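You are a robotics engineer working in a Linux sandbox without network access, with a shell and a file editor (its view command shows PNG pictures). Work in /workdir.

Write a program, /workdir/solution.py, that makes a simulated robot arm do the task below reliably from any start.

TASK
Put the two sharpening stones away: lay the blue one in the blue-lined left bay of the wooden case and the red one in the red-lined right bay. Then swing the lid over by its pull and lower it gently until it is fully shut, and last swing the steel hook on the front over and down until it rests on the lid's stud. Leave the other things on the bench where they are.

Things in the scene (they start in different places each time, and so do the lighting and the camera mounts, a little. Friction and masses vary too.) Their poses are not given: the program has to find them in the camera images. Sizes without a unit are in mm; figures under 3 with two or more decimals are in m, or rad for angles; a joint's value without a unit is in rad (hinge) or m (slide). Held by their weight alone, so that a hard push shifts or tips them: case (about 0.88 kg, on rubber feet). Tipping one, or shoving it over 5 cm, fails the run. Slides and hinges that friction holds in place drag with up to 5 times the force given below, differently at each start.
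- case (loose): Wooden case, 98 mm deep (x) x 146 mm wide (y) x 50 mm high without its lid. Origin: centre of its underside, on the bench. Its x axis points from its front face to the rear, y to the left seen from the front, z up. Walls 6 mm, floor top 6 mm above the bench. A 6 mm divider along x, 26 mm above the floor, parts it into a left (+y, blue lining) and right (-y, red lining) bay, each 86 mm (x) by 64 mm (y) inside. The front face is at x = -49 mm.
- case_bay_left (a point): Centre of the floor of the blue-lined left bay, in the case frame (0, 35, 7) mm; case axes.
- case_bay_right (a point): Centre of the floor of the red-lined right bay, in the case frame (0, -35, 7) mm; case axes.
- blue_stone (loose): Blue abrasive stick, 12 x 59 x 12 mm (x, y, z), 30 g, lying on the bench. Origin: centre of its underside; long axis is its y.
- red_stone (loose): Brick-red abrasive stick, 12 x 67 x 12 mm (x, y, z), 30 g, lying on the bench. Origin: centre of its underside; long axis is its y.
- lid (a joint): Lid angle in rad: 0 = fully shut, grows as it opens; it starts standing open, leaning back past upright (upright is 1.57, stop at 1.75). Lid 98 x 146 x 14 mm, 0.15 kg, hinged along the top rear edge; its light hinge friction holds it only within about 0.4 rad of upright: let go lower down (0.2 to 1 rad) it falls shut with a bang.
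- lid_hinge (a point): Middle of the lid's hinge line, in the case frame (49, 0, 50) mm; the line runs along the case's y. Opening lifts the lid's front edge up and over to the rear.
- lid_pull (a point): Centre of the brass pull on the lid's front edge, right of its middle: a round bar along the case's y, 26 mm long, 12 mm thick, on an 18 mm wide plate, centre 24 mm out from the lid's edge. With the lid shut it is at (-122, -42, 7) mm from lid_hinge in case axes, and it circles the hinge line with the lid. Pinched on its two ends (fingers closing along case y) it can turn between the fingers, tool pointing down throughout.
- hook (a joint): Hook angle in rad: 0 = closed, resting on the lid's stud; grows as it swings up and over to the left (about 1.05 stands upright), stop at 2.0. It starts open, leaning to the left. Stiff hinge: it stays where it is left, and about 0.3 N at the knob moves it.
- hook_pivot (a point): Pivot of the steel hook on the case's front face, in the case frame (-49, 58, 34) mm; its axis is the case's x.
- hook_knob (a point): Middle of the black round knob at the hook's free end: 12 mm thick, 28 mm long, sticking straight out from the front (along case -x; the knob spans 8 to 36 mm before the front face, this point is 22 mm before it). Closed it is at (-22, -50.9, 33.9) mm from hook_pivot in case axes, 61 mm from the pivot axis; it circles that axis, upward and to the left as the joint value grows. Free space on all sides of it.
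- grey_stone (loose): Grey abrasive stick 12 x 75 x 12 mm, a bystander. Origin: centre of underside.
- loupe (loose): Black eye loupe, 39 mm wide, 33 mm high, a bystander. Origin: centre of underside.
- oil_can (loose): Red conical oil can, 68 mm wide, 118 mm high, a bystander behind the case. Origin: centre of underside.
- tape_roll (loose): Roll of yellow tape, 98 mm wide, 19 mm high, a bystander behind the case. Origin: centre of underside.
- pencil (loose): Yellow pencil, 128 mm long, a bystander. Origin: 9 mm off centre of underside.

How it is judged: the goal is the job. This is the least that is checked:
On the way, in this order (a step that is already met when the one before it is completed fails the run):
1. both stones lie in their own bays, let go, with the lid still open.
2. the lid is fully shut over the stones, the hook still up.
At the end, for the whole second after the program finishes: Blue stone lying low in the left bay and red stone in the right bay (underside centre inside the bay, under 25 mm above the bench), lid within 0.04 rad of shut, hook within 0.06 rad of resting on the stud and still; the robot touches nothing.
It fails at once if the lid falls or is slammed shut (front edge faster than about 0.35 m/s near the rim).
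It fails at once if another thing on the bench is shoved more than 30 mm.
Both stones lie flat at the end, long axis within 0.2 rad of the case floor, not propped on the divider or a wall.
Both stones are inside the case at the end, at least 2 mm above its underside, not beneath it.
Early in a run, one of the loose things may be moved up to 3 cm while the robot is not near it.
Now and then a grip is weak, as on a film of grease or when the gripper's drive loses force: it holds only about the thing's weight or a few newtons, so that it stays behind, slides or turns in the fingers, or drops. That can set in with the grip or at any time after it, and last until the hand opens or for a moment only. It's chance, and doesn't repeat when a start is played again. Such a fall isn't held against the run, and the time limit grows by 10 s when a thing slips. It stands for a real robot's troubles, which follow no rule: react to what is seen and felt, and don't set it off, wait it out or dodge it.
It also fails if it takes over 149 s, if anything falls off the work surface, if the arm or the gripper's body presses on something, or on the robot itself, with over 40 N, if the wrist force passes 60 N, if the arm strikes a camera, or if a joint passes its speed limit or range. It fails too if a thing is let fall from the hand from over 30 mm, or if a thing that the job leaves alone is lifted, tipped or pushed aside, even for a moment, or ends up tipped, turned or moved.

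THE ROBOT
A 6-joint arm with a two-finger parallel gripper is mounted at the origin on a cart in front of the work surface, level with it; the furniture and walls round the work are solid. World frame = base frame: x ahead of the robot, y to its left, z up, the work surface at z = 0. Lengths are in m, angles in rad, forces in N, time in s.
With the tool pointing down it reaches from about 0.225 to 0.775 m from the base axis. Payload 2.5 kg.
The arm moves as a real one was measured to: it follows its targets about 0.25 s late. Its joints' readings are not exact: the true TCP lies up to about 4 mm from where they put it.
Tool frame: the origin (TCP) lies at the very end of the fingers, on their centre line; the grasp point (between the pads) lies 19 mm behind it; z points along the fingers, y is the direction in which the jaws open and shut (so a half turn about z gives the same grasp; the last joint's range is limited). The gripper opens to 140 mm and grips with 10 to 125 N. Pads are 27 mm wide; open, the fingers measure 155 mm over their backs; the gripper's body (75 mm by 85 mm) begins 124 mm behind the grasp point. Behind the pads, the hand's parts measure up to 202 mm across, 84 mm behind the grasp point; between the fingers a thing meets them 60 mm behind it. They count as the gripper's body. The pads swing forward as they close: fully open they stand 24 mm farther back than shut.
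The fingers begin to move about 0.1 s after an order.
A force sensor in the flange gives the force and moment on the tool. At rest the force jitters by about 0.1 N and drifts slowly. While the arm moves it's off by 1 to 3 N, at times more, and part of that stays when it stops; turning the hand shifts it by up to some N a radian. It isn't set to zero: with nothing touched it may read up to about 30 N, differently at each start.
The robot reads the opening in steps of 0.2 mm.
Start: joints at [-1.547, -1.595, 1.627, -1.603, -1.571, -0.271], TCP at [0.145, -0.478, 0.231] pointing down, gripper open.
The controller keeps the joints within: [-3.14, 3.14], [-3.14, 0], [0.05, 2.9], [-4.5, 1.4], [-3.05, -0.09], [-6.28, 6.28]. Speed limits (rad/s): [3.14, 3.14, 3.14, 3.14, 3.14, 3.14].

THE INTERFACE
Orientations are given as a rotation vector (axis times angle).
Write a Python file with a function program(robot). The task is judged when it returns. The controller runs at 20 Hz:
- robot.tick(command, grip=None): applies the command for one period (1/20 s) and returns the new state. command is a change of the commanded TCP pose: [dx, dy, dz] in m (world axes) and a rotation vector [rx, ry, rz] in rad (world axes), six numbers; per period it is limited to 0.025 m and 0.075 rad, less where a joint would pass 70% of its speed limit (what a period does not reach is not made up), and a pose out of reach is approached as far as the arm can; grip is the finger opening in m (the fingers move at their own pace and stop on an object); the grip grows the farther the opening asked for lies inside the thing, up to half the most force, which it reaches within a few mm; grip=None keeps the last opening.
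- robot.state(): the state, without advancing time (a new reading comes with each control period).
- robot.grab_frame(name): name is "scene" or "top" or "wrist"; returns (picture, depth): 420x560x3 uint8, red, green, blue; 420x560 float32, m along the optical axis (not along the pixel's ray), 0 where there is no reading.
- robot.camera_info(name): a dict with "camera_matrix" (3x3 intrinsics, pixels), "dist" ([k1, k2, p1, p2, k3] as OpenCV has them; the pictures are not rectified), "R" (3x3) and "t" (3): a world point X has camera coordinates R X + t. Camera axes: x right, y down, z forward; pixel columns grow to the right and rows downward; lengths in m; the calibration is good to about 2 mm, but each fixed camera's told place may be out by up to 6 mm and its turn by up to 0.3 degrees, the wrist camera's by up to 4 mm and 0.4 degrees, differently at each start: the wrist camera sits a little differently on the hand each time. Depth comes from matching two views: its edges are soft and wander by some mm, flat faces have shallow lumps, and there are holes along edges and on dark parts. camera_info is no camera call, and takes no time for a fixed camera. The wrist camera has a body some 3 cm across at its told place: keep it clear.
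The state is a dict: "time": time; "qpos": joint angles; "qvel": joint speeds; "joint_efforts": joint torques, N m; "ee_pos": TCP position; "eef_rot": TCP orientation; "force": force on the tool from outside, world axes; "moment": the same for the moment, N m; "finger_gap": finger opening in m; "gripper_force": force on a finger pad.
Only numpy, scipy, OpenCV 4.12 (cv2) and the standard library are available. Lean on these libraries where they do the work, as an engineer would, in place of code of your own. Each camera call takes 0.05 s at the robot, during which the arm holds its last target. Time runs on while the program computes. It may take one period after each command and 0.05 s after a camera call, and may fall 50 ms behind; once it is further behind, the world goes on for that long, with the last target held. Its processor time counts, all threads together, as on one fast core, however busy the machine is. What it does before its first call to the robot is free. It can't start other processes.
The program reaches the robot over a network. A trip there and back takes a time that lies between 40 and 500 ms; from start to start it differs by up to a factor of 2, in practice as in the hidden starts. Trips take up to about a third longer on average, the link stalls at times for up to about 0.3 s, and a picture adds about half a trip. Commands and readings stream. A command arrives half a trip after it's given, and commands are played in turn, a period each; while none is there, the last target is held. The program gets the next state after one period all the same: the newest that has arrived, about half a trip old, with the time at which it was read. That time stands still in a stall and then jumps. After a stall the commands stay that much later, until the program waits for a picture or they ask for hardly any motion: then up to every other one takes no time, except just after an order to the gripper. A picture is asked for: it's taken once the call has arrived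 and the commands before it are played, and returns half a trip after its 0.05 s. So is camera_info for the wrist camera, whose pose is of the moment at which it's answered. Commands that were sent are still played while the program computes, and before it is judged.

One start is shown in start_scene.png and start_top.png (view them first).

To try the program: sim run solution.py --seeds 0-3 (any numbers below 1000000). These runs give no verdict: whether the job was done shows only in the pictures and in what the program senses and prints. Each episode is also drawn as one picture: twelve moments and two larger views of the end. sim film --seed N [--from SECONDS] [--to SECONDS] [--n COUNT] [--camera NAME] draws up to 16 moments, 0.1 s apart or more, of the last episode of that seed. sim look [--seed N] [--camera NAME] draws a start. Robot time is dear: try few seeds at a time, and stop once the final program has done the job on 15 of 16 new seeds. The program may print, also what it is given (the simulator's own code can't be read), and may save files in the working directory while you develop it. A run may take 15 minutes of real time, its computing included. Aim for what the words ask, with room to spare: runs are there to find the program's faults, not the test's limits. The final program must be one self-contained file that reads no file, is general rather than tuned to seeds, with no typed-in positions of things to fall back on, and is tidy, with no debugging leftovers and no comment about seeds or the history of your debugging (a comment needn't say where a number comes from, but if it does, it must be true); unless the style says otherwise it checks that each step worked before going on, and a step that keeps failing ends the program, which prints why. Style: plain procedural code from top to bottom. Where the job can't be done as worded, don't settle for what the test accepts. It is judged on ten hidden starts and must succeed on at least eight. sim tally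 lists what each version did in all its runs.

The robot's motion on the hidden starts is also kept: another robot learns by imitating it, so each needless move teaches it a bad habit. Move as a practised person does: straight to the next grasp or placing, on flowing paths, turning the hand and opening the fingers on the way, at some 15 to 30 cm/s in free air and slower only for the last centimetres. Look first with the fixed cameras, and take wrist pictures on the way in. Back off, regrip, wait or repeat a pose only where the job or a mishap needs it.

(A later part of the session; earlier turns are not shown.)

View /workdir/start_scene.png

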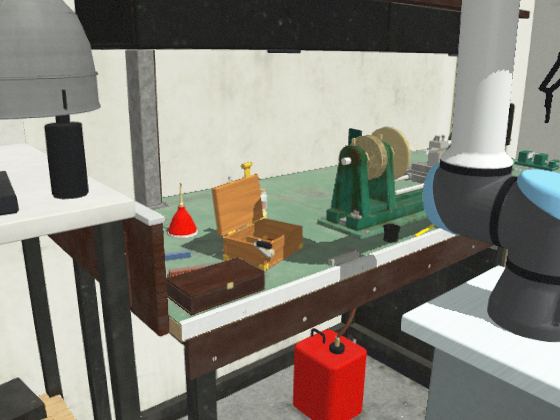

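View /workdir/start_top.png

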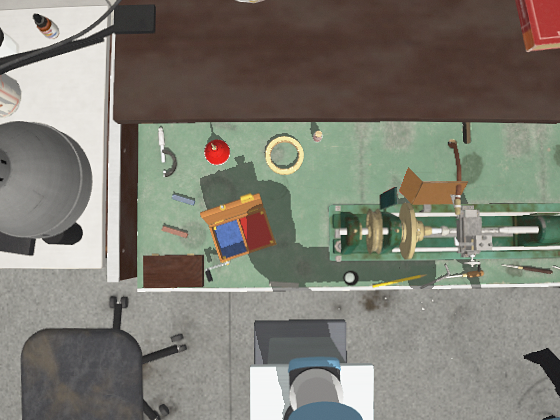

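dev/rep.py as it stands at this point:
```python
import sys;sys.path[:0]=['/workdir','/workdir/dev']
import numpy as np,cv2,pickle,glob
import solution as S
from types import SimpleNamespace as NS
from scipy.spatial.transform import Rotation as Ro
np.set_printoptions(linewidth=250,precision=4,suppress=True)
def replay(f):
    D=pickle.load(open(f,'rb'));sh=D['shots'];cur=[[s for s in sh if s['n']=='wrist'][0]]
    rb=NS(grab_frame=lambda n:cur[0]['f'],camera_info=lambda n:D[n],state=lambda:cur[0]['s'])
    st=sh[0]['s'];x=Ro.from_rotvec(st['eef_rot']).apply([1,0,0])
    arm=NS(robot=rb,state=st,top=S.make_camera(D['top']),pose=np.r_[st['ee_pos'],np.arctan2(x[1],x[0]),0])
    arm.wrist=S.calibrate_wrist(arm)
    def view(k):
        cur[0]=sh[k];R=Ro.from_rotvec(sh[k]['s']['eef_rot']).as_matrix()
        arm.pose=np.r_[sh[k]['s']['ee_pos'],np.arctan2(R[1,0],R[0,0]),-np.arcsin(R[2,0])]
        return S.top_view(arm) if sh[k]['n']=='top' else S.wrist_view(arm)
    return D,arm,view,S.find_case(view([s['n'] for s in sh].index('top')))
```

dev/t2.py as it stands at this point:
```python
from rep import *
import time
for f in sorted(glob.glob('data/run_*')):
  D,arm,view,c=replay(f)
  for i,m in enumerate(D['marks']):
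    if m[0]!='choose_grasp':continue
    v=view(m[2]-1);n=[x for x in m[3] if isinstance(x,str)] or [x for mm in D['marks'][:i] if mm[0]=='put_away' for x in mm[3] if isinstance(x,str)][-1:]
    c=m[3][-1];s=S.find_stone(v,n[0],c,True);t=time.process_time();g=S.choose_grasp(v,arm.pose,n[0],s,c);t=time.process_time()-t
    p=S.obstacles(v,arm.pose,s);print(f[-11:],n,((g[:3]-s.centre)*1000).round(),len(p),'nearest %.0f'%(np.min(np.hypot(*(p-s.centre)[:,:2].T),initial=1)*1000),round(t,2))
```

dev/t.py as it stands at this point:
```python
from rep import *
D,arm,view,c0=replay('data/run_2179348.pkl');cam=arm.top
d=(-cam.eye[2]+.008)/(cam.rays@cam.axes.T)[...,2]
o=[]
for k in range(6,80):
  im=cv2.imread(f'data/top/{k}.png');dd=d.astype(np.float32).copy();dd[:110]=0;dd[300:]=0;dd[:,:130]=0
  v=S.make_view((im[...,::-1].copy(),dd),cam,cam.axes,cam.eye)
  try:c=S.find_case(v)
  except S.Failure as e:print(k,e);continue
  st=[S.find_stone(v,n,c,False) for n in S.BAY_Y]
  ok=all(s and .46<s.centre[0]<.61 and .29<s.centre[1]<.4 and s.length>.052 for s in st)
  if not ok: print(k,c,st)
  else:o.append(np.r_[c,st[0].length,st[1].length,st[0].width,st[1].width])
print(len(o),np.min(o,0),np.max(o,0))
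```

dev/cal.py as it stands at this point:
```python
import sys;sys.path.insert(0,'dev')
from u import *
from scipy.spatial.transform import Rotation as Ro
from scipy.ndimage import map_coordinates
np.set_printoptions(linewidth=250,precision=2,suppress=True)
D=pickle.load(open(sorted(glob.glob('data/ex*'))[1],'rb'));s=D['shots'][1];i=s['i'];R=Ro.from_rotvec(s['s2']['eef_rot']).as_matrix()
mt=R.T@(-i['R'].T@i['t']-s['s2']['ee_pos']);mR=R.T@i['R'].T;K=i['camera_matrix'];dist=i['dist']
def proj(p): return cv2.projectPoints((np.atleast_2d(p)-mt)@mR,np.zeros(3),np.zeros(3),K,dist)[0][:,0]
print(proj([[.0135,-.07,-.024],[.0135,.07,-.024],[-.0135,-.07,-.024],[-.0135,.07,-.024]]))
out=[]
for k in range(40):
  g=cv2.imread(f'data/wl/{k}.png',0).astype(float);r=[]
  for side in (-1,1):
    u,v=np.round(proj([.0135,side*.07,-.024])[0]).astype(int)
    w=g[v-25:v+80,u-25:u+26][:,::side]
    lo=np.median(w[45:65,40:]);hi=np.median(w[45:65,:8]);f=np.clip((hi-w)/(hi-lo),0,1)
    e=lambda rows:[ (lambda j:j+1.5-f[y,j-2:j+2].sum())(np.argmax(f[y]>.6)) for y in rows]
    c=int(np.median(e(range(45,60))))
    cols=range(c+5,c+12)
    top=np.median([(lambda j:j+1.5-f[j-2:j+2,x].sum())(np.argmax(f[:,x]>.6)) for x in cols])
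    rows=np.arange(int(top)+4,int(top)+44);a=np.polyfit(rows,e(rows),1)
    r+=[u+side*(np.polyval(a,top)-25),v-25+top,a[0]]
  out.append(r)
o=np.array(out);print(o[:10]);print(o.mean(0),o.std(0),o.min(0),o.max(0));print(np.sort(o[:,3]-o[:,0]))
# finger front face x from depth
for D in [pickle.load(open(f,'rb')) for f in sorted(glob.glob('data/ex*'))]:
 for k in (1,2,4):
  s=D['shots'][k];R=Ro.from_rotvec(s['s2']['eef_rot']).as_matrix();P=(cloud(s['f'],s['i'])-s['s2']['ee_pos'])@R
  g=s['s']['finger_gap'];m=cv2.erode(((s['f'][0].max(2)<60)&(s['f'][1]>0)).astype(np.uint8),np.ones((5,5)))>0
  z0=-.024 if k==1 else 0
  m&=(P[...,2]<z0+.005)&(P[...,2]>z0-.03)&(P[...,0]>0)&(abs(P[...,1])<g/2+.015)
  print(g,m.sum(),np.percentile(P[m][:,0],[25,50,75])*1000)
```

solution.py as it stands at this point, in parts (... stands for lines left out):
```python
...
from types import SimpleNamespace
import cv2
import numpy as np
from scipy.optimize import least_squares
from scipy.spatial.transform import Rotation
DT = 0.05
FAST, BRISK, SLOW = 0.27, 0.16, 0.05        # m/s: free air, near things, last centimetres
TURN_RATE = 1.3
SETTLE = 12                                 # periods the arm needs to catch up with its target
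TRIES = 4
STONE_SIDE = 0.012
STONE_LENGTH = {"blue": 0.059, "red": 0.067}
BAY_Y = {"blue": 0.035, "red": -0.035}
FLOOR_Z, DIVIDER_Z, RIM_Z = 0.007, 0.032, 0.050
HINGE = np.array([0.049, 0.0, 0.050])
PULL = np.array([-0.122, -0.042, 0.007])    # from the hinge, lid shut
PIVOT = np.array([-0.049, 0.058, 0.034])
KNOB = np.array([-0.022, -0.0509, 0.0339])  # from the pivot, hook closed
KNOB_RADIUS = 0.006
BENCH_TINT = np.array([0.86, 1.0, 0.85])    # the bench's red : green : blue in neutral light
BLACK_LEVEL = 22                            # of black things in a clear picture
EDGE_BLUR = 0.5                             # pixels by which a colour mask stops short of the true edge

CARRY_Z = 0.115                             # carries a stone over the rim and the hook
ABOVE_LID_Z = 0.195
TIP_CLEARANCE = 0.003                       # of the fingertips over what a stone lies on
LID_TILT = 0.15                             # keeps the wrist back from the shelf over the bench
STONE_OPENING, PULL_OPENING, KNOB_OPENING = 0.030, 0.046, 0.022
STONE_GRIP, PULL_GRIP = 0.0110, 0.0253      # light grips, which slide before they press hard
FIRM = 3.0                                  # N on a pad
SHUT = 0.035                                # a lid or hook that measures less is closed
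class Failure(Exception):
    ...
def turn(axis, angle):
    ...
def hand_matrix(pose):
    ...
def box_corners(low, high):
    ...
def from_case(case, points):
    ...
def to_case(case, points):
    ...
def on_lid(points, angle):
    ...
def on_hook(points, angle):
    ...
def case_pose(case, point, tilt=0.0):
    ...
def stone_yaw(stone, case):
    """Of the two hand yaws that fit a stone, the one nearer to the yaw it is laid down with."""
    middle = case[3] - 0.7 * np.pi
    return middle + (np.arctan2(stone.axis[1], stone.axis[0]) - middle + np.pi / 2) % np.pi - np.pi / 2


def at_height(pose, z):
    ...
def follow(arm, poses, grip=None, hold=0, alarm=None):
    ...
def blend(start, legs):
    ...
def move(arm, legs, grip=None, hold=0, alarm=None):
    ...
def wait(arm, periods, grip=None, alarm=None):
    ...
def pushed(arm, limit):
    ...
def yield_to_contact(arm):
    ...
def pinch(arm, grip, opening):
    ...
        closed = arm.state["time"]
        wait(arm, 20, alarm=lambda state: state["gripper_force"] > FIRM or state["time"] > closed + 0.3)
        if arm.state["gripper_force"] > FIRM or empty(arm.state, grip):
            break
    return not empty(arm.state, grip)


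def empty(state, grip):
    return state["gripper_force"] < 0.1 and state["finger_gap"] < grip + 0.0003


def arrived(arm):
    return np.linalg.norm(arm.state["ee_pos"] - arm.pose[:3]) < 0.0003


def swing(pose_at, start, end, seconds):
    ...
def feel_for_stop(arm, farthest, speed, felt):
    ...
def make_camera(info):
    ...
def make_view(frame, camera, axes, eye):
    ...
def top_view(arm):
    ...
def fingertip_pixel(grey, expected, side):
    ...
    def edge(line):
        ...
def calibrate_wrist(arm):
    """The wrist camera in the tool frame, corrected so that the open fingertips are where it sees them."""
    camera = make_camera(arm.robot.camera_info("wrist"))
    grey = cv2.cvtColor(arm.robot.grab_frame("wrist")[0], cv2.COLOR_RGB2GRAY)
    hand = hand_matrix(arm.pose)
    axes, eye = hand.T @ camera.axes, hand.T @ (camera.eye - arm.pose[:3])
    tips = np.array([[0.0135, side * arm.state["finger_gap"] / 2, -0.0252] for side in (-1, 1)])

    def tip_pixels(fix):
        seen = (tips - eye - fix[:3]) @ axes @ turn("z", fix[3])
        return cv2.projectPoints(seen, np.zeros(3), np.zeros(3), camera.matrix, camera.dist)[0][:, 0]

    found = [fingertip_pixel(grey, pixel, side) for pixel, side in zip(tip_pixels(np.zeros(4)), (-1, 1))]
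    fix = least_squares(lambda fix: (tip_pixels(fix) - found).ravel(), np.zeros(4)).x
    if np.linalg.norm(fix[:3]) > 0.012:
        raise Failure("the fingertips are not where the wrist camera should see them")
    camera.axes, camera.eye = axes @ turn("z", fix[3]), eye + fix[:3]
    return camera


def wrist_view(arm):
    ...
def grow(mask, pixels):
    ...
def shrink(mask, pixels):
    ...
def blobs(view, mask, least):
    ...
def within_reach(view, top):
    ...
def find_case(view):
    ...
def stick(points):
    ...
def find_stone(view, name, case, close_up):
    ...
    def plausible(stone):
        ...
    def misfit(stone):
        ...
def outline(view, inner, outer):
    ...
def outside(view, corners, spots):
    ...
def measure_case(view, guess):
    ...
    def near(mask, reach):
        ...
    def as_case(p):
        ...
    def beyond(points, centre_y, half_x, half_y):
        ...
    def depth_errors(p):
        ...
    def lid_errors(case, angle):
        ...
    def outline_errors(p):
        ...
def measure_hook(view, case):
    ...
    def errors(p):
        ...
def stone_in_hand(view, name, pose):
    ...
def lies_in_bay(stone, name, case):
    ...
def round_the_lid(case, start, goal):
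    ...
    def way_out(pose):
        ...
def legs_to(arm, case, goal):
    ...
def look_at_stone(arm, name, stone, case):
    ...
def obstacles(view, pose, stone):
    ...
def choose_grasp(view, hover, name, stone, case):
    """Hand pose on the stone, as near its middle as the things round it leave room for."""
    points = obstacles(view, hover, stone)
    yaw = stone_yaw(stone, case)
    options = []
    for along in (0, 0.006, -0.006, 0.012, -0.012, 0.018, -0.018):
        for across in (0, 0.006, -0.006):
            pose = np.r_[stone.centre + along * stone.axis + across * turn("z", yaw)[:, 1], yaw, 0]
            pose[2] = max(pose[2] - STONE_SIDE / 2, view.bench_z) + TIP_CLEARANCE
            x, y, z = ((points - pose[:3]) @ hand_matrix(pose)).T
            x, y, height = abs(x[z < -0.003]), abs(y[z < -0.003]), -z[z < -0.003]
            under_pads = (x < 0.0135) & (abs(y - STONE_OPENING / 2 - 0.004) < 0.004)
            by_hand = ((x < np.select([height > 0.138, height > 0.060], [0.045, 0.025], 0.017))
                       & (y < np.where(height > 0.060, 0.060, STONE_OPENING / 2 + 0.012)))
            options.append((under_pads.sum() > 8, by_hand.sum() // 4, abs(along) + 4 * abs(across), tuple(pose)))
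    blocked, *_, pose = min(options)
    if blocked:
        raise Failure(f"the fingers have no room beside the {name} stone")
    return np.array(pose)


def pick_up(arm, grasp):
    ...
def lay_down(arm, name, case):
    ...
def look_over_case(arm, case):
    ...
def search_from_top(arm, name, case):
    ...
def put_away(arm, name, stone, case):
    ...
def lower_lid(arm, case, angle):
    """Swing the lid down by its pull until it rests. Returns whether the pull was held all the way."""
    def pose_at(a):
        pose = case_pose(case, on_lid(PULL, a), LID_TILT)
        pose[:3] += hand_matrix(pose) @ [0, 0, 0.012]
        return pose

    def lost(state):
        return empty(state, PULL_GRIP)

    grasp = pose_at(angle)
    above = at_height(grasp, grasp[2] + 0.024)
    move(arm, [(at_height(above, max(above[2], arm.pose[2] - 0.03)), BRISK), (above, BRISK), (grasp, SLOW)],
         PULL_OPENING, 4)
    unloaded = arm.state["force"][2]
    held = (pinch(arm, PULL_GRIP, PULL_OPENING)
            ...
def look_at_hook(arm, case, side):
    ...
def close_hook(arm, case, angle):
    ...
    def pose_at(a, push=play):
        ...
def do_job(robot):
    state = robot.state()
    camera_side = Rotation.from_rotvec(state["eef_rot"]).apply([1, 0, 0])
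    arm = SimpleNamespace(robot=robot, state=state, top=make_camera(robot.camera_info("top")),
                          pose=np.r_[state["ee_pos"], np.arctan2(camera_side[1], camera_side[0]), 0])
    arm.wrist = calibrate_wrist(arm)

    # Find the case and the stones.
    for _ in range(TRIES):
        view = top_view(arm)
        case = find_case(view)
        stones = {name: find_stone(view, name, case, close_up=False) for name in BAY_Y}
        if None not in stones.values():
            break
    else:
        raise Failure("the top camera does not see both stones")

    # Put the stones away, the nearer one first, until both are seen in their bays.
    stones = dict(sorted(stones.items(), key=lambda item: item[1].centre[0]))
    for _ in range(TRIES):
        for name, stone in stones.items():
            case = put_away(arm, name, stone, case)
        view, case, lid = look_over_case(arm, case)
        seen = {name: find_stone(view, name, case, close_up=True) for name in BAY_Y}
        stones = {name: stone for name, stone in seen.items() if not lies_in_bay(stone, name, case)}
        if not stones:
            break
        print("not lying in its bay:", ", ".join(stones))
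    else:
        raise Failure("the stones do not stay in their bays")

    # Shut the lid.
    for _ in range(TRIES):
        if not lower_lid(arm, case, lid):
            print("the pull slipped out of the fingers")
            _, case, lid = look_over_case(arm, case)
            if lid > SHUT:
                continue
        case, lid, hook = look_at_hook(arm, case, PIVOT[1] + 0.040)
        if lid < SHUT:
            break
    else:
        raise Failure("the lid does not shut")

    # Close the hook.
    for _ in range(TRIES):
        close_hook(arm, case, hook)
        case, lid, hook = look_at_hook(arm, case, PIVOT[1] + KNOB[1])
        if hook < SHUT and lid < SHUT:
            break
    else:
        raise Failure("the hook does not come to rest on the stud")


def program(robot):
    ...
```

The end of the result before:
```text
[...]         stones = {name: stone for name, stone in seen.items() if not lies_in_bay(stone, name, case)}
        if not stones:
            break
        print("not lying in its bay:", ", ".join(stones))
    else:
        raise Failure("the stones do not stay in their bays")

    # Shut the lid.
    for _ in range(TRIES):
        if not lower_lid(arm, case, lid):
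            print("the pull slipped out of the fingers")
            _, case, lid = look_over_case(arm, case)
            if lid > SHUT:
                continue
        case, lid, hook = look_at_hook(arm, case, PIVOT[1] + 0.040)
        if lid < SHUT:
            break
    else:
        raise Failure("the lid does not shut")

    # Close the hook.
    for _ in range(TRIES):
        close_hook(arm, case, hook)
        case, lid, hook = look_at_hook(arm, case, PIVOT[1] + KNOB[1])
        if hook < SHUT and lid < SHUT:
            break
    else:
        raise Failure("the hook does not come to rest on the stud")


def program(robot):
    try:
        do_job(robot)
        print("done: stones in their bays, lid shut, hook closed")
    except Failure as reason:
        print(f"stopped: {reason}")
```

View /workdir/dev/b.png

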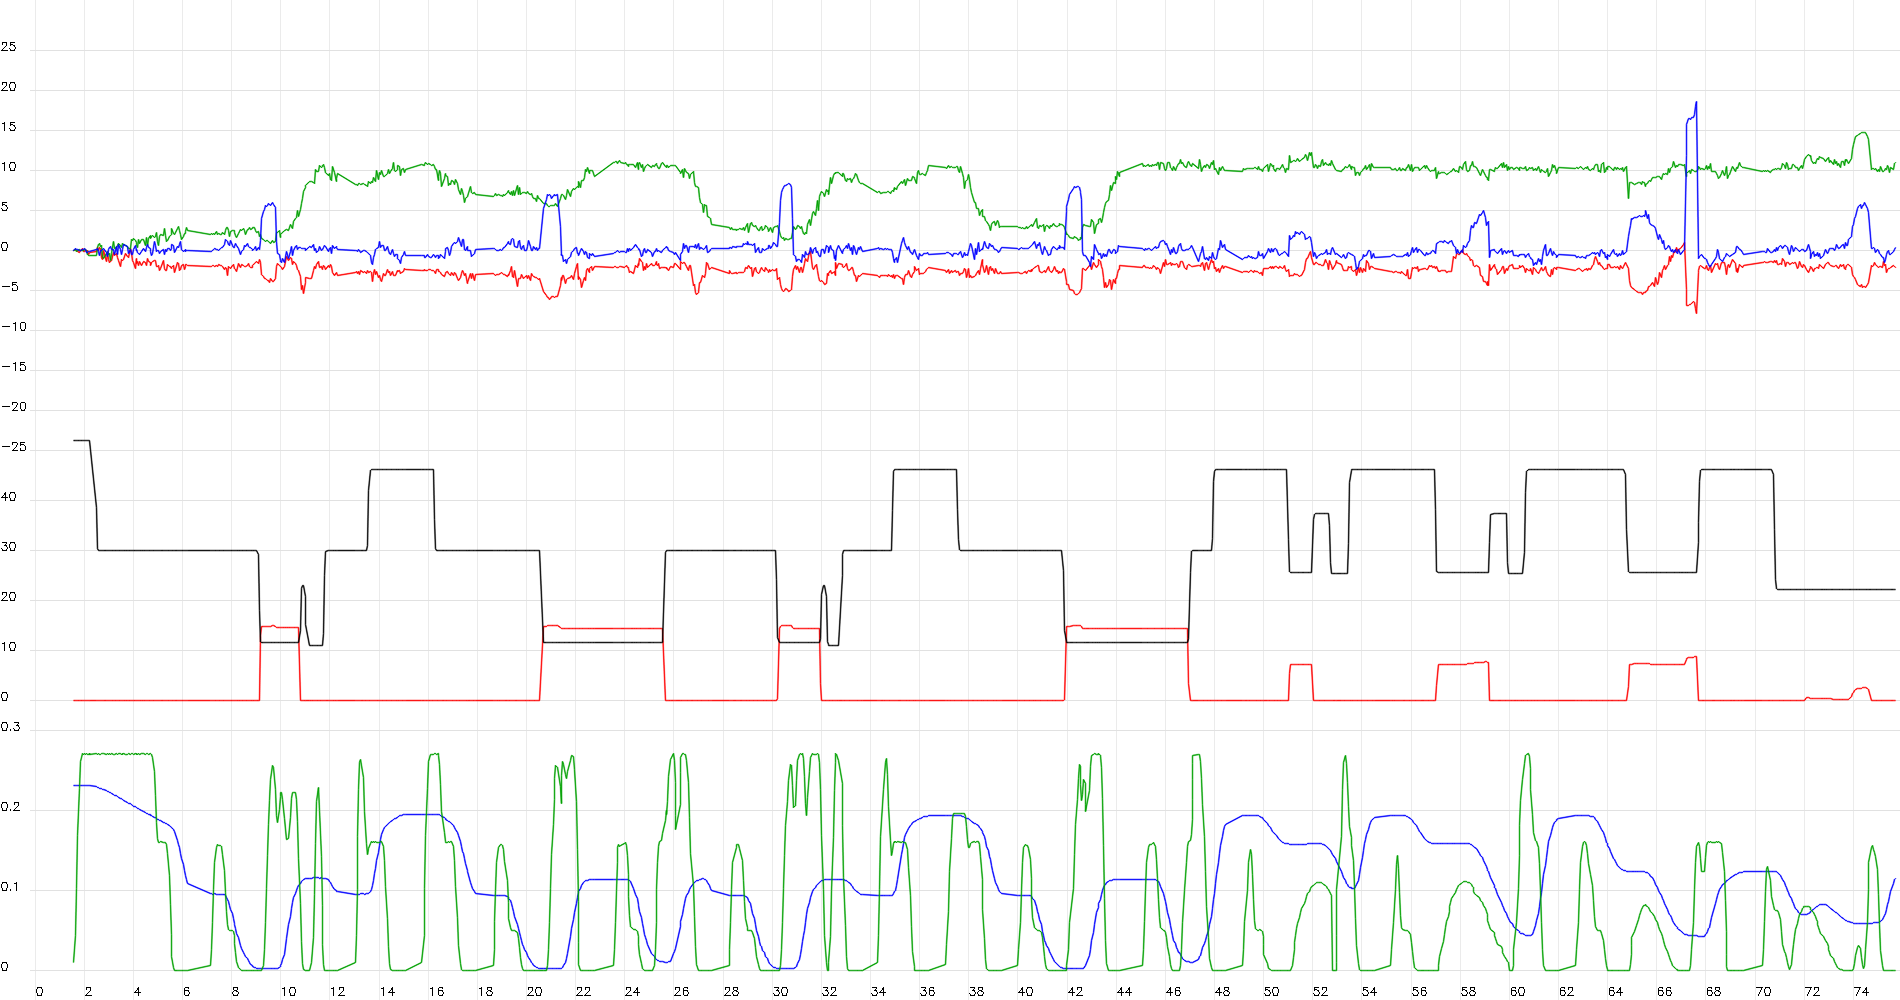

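```bash
cd /workdir; python3 - <<'E'
s=open('solution.py').read()
def rep(a,b):
    global s
    assert a in s,a
    s=s.replace(a,b)
rep("the one nearer to the yaw it is laid down with.","the one with the camera towards the case's front or right.")
rep("key=lambda item: item[1].centre[0]","key=lambda item: np.linalg.norm(item[1].centre)")
rep("[[0.0135, side * arm.state[\"finger_gap\"] / 2, -0.0252] for","[[PAD_WIDTH / 2, side * arm.state[\"finger_gap\"] / 2, OPEN_TIP_Z] for")
rep("(x < 0.0135) &","(x < PAD_WIDTH / 2) &")
rep("KNOB_RADIUS = 0.006\n","KNOB_RADIUS = 0.006\nPAD_WIDTH = 0.027\nOPEN_TIP_Z = -0.0252                        # of the fully open fingertips, in the tool frame\n")
rep('def empty(state, grip):\n','def empty(state, grip):\n    """Whether the fingers have closed to grip on nothing."""\n')
rep('''    def lost(state):
        return empty(state, PULL_GRIP)

''','''    def lost(state):
        return empty(state, PULL_GRIP)

''')
rep('''        pose = case_pose(case, on_lid(PULL, a), LID_TILT)
''','''        # The pull sits near the fingertips, so that the pads clear the lid's edge as it turns.
        pose = case_pose(case, on_lid(PULL, a), LID_TILT)
''')
open('solution.py','w').write(s)
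E
cat > dev/t2.py <<'E'
from rep import *
D,arm,view,c=replay('data/run_2179348.pkl');o=[]
for k in range(40):
  arm.robot.grab_frame=lambda n:(cv2.imread(f'data/wl/{k}.png')[...,::-1].copy(),None)
  st=D['shots'][0]['s'];x=Ro.from_rotvec(st['eef_rot']).apply([1,0,0]);arm.pose=np.r_[st['ee_pos'],np.arctan2(x[1],x[0]),0];arm.state=st
  o.append(S.calibrate_wrist(arm).eye*1000)
print(np.min(o,0),np.max(o,0))
E
python3 dev/t2.py; awk 'length>120' solution.py; sim run solution.py --seeds 100-103
```

```text
[  69.9441   -3.1766 -227.554 ] [  77.2449    4.055  -221.4735]
seed 100: ran (45.48 s, 0.77 s of it while the program computed)
  peaks (forces smoothed over 0.04 s; joint_speed as a share of its limit): {'wrist_N': 14.08, 'joint_speed': 0.4}
  printed:
    done: stones in their bays, lid shut, hook closed
seed 101: ran (45.09 s, 0.78 s of it while the program computed)
  peaks (forces smoothed over 0.04 s; joint_speed as a share of its limit): {'wrist_N': 12.89, 'joint_speed': 0.37}
  printed:
    done: stones in their bays, lid shut, hook closed
seed 102: ran (44.51 s, 0.78 s of it while the program computed)
  peaks (forces smoothed over 0.04 s; joint_speed as a share of its limit): {'wrist_N': 14.26, 'joint_speed': 0.4}
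  printed:
    done: stones in their bays, lid shut, hook closed
seed 103: ran (43.83 s, 0.72 s of it while the program computed)
  peaks (forces smoothed over 0.04 s; joint_speed as a share of its limit): {'wrist_N': 12.09, 'joint_speed': 0.37}
  printed:
    done: stones in their bays, lid shut, hook closed
seed 100 drawn, picture: /workdir/pics/film_16_100.png
seed 101 drawn, picture: /workdir/pics/film_16_101.png
seed 102 drawn, picture: /workdir/pics/film_16_102.png
seed 103 drawn, picture: /workdir/pics/film_16_103.png
4 run
```

View /workdir/pics/film_16_100.png

```bash
cd /workdir; sim film --seed 100 --from 32 --to 45 --n 16 --camera wrist; sim run solution.py --seeds 104-109 | grep -v drawn
```

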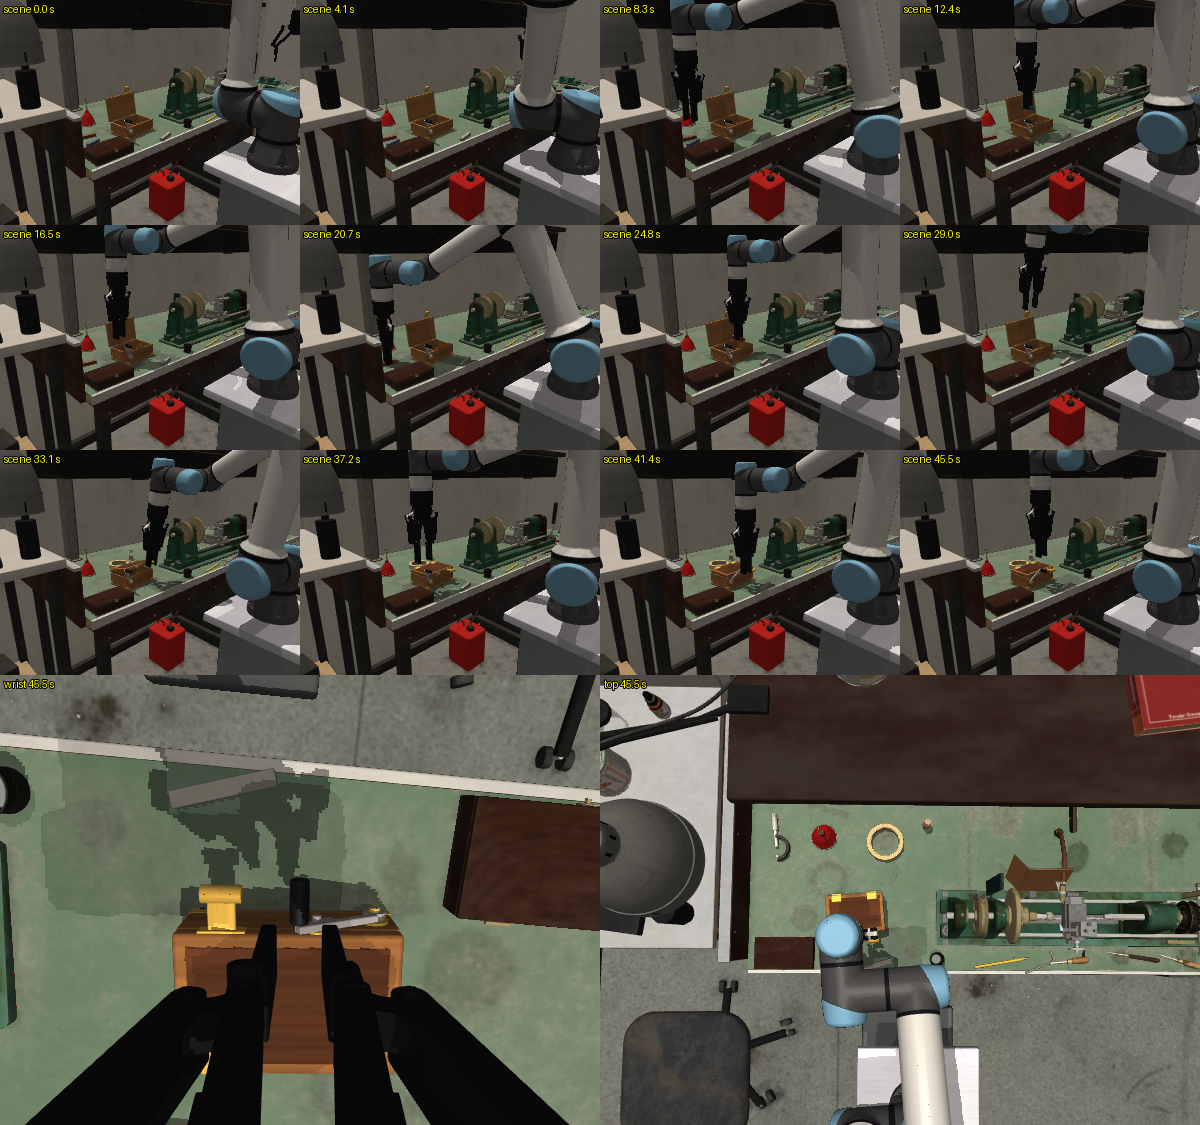

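```text
picture: /workdir/pics/part_1_100.png
seed 104: ran (46.32 s, 0.74 s of it while the program computed)
  peaks (forces smoothed over 0.04 s; joint_speed as a share of its limit): {'wrist_N': 16.11, 'joint_speed': 0.37}
  printed:
    done: stones in their bays, lid shut, hook closed
seed 105: ran (43.78 s, 0.75 s of it while the program computed)
  peaks (forces smoothed over 0.04 s; joint_speed as a share of its limit): {'wrist_N': 12.9, 'joint_speed': 0.41}
  printed:
    done: stones in their bays, lid shut, hook closed
seed 106: ran (44.9 s, 0.58 s of it while the program computed)
  peaks (forces smoothed over 0.04 s; joint_speed as a share of its limit): {'wrist_N': 9.69, 'joint_speed': 0.31}
  printed:
    done: stones in their bays, lid shut, hook closed
seed 107: ran (44.91 s, 0.79 s of it while the program computed)
  peaks (forces smoothed over 0.04 s; joint_speed as a share of its limit): {'wrist_N': 16.54, 'joint_speed': 0.4}
  printed:
    done: stones in their bays, lid shut, hook closed
seed 108: ran (44.29 s, 0.59 s of it while the program computed)
  peaks (forces smoothed over 0.04 s; joint_speed as a share of its limit): {'wrist_N': 14.13, 'joint_speed': 0.38}
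  printed:
    done: stones in their bays, lid shut, hook closed
seed 109: ran (45.08 s, 0.63 s of it while the program computed)
  peaks (forces smoothed over 0.04 s; joint_speed as a share of its limit): {'wrist_N': 13.26, 'joint_speed': 0.39}
  printed:
    done: stones in their bays, lid shut, hook closed
6 run
```

View /workdir/pics/part_1_100.png

```bash
cd /workdir; sim run solution.py --seeds 110-115 | grep -v drawn; sim tally
```

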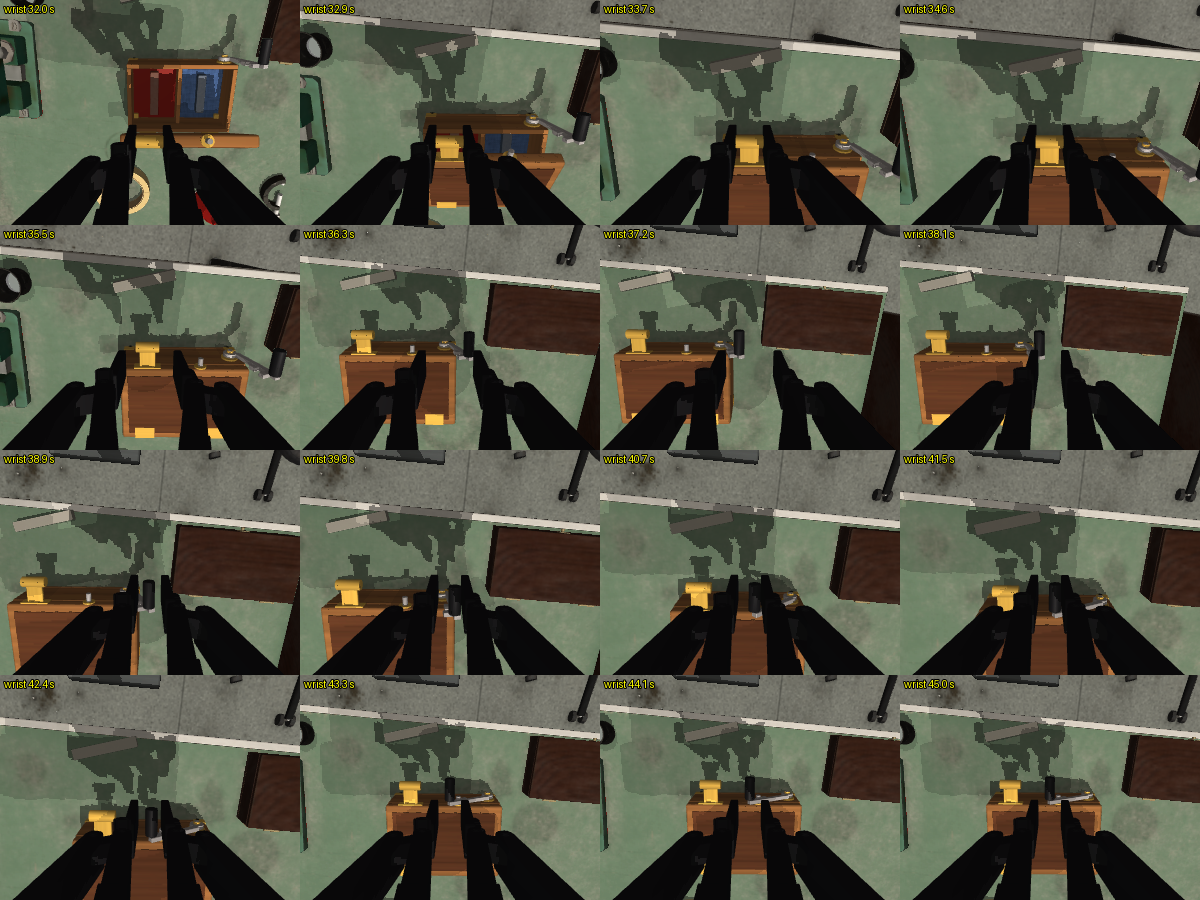

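```text
seed 110: ran (44.11 s, 0.82 s of it while the program computed)
  peaks (forces smoothed over 0.04 s; joint_speed as a share of its limit): {'wrist_N': 10.53, 'joint_speed': 0.34}
  printed:
    done: stones in their bays, lid shut, hook closed
seed 111: ran (43.43 s, 0.59 s of it while the program computed)
  peaks (forces smoothed over 0.04 s; joint_speed as a share of its limit): {'wrist_N': 12.61, 'joint_speed': 0.38}
  printed:
    done: stones in their bays, lid shut, hook closed
seed 112: ran (44.16 s, 0.73 s of it while the program computed)
  peaks (forces smoothed over 0.04 s; joint_speed as a share of its limit): {'wrist_N': 9.57, 'joint_speed': 0.41}
  printed:
    done: stones in their bays, lid shut, hook closed
seed 113: ran (44.38 s, 0.72 s of it while the program computed)
  peaks (forces smoothed over 0.04 s; joint_speed as a share of its limit): {'wrist_N': 17.03, 'joint_speed': 0.31}
  printed:
    stopped: the wrist camera does not see the hook's knob
seed 114: ran (47.35 s, 0.64 s of it while the program computed)
  peaks (forces smoothed over 0.04 s; joint_speed as a share of its limit): {'wrist_N': 11.2, 'joint_speed': 0.32}
  printed:
    the red stone slipped out of the fingers
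    done: stones in their bays, lid shut, hook closed
seed 115: ran (51.43 s, 0.65 s of it while the program computed)
  peaks (forces smoothed over 0.04 s; joint_speed as a share of its limit): {'wrist_N': 9.57, 'joint_speed': 0.36}
  printed:
    the red stone slipped out of the fingers
    the blue stone slipped out of the fingers
    done: stones in their bays, lid shut, hook closed
6 run
version 1, dev/cap.py: 1 runs, on seeds 0; peak wrist force 0 N, highest fall 0 mm, largest shift of a thing to be left alone 0 mm
version 2, dev/explore.py: 2 runs, on seeds 0-1; peak wrist force 1 N, highest fall 0 mm, largest shift of a thing to be left alone 0 mm
version 3, dev/wrap.py: 1 runs, on seeds 0; peak wrist force 26 N, highest fall 0 mm, largest shift of a thing to be left alone 0 mm
version 4, dev/wrap.py: 4 runs, on seeds 1,3-5; peak wrist force 18 N, highest fall 0 mm, largest shift of a thing to be left alone 0 mm
version 5, dev/touch.py: 1 runs, on seeds 2; peak wrist force 11 N, highest fall 0 mm, largest shift of a thing to be left alone 0 mm
version 6, dev/inject.py: 1 runs, on seeds 7; peak wrist force 17 N, highest fall 43 mm, largest shift of a thing to be left alone 0 mm
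version 7, dev/inject.py: 2 runs, on seeds 8; peak wrist force 20 N, highest fall 50 mm, largest shift of a thing to be left alone 0 mm
version 8, solution.py as it stands: 16 runs, on seeds 100-115; peak wrist force 17 N, highest fall 0 mm, largest shift of a thing to be left alone 0 mm
```

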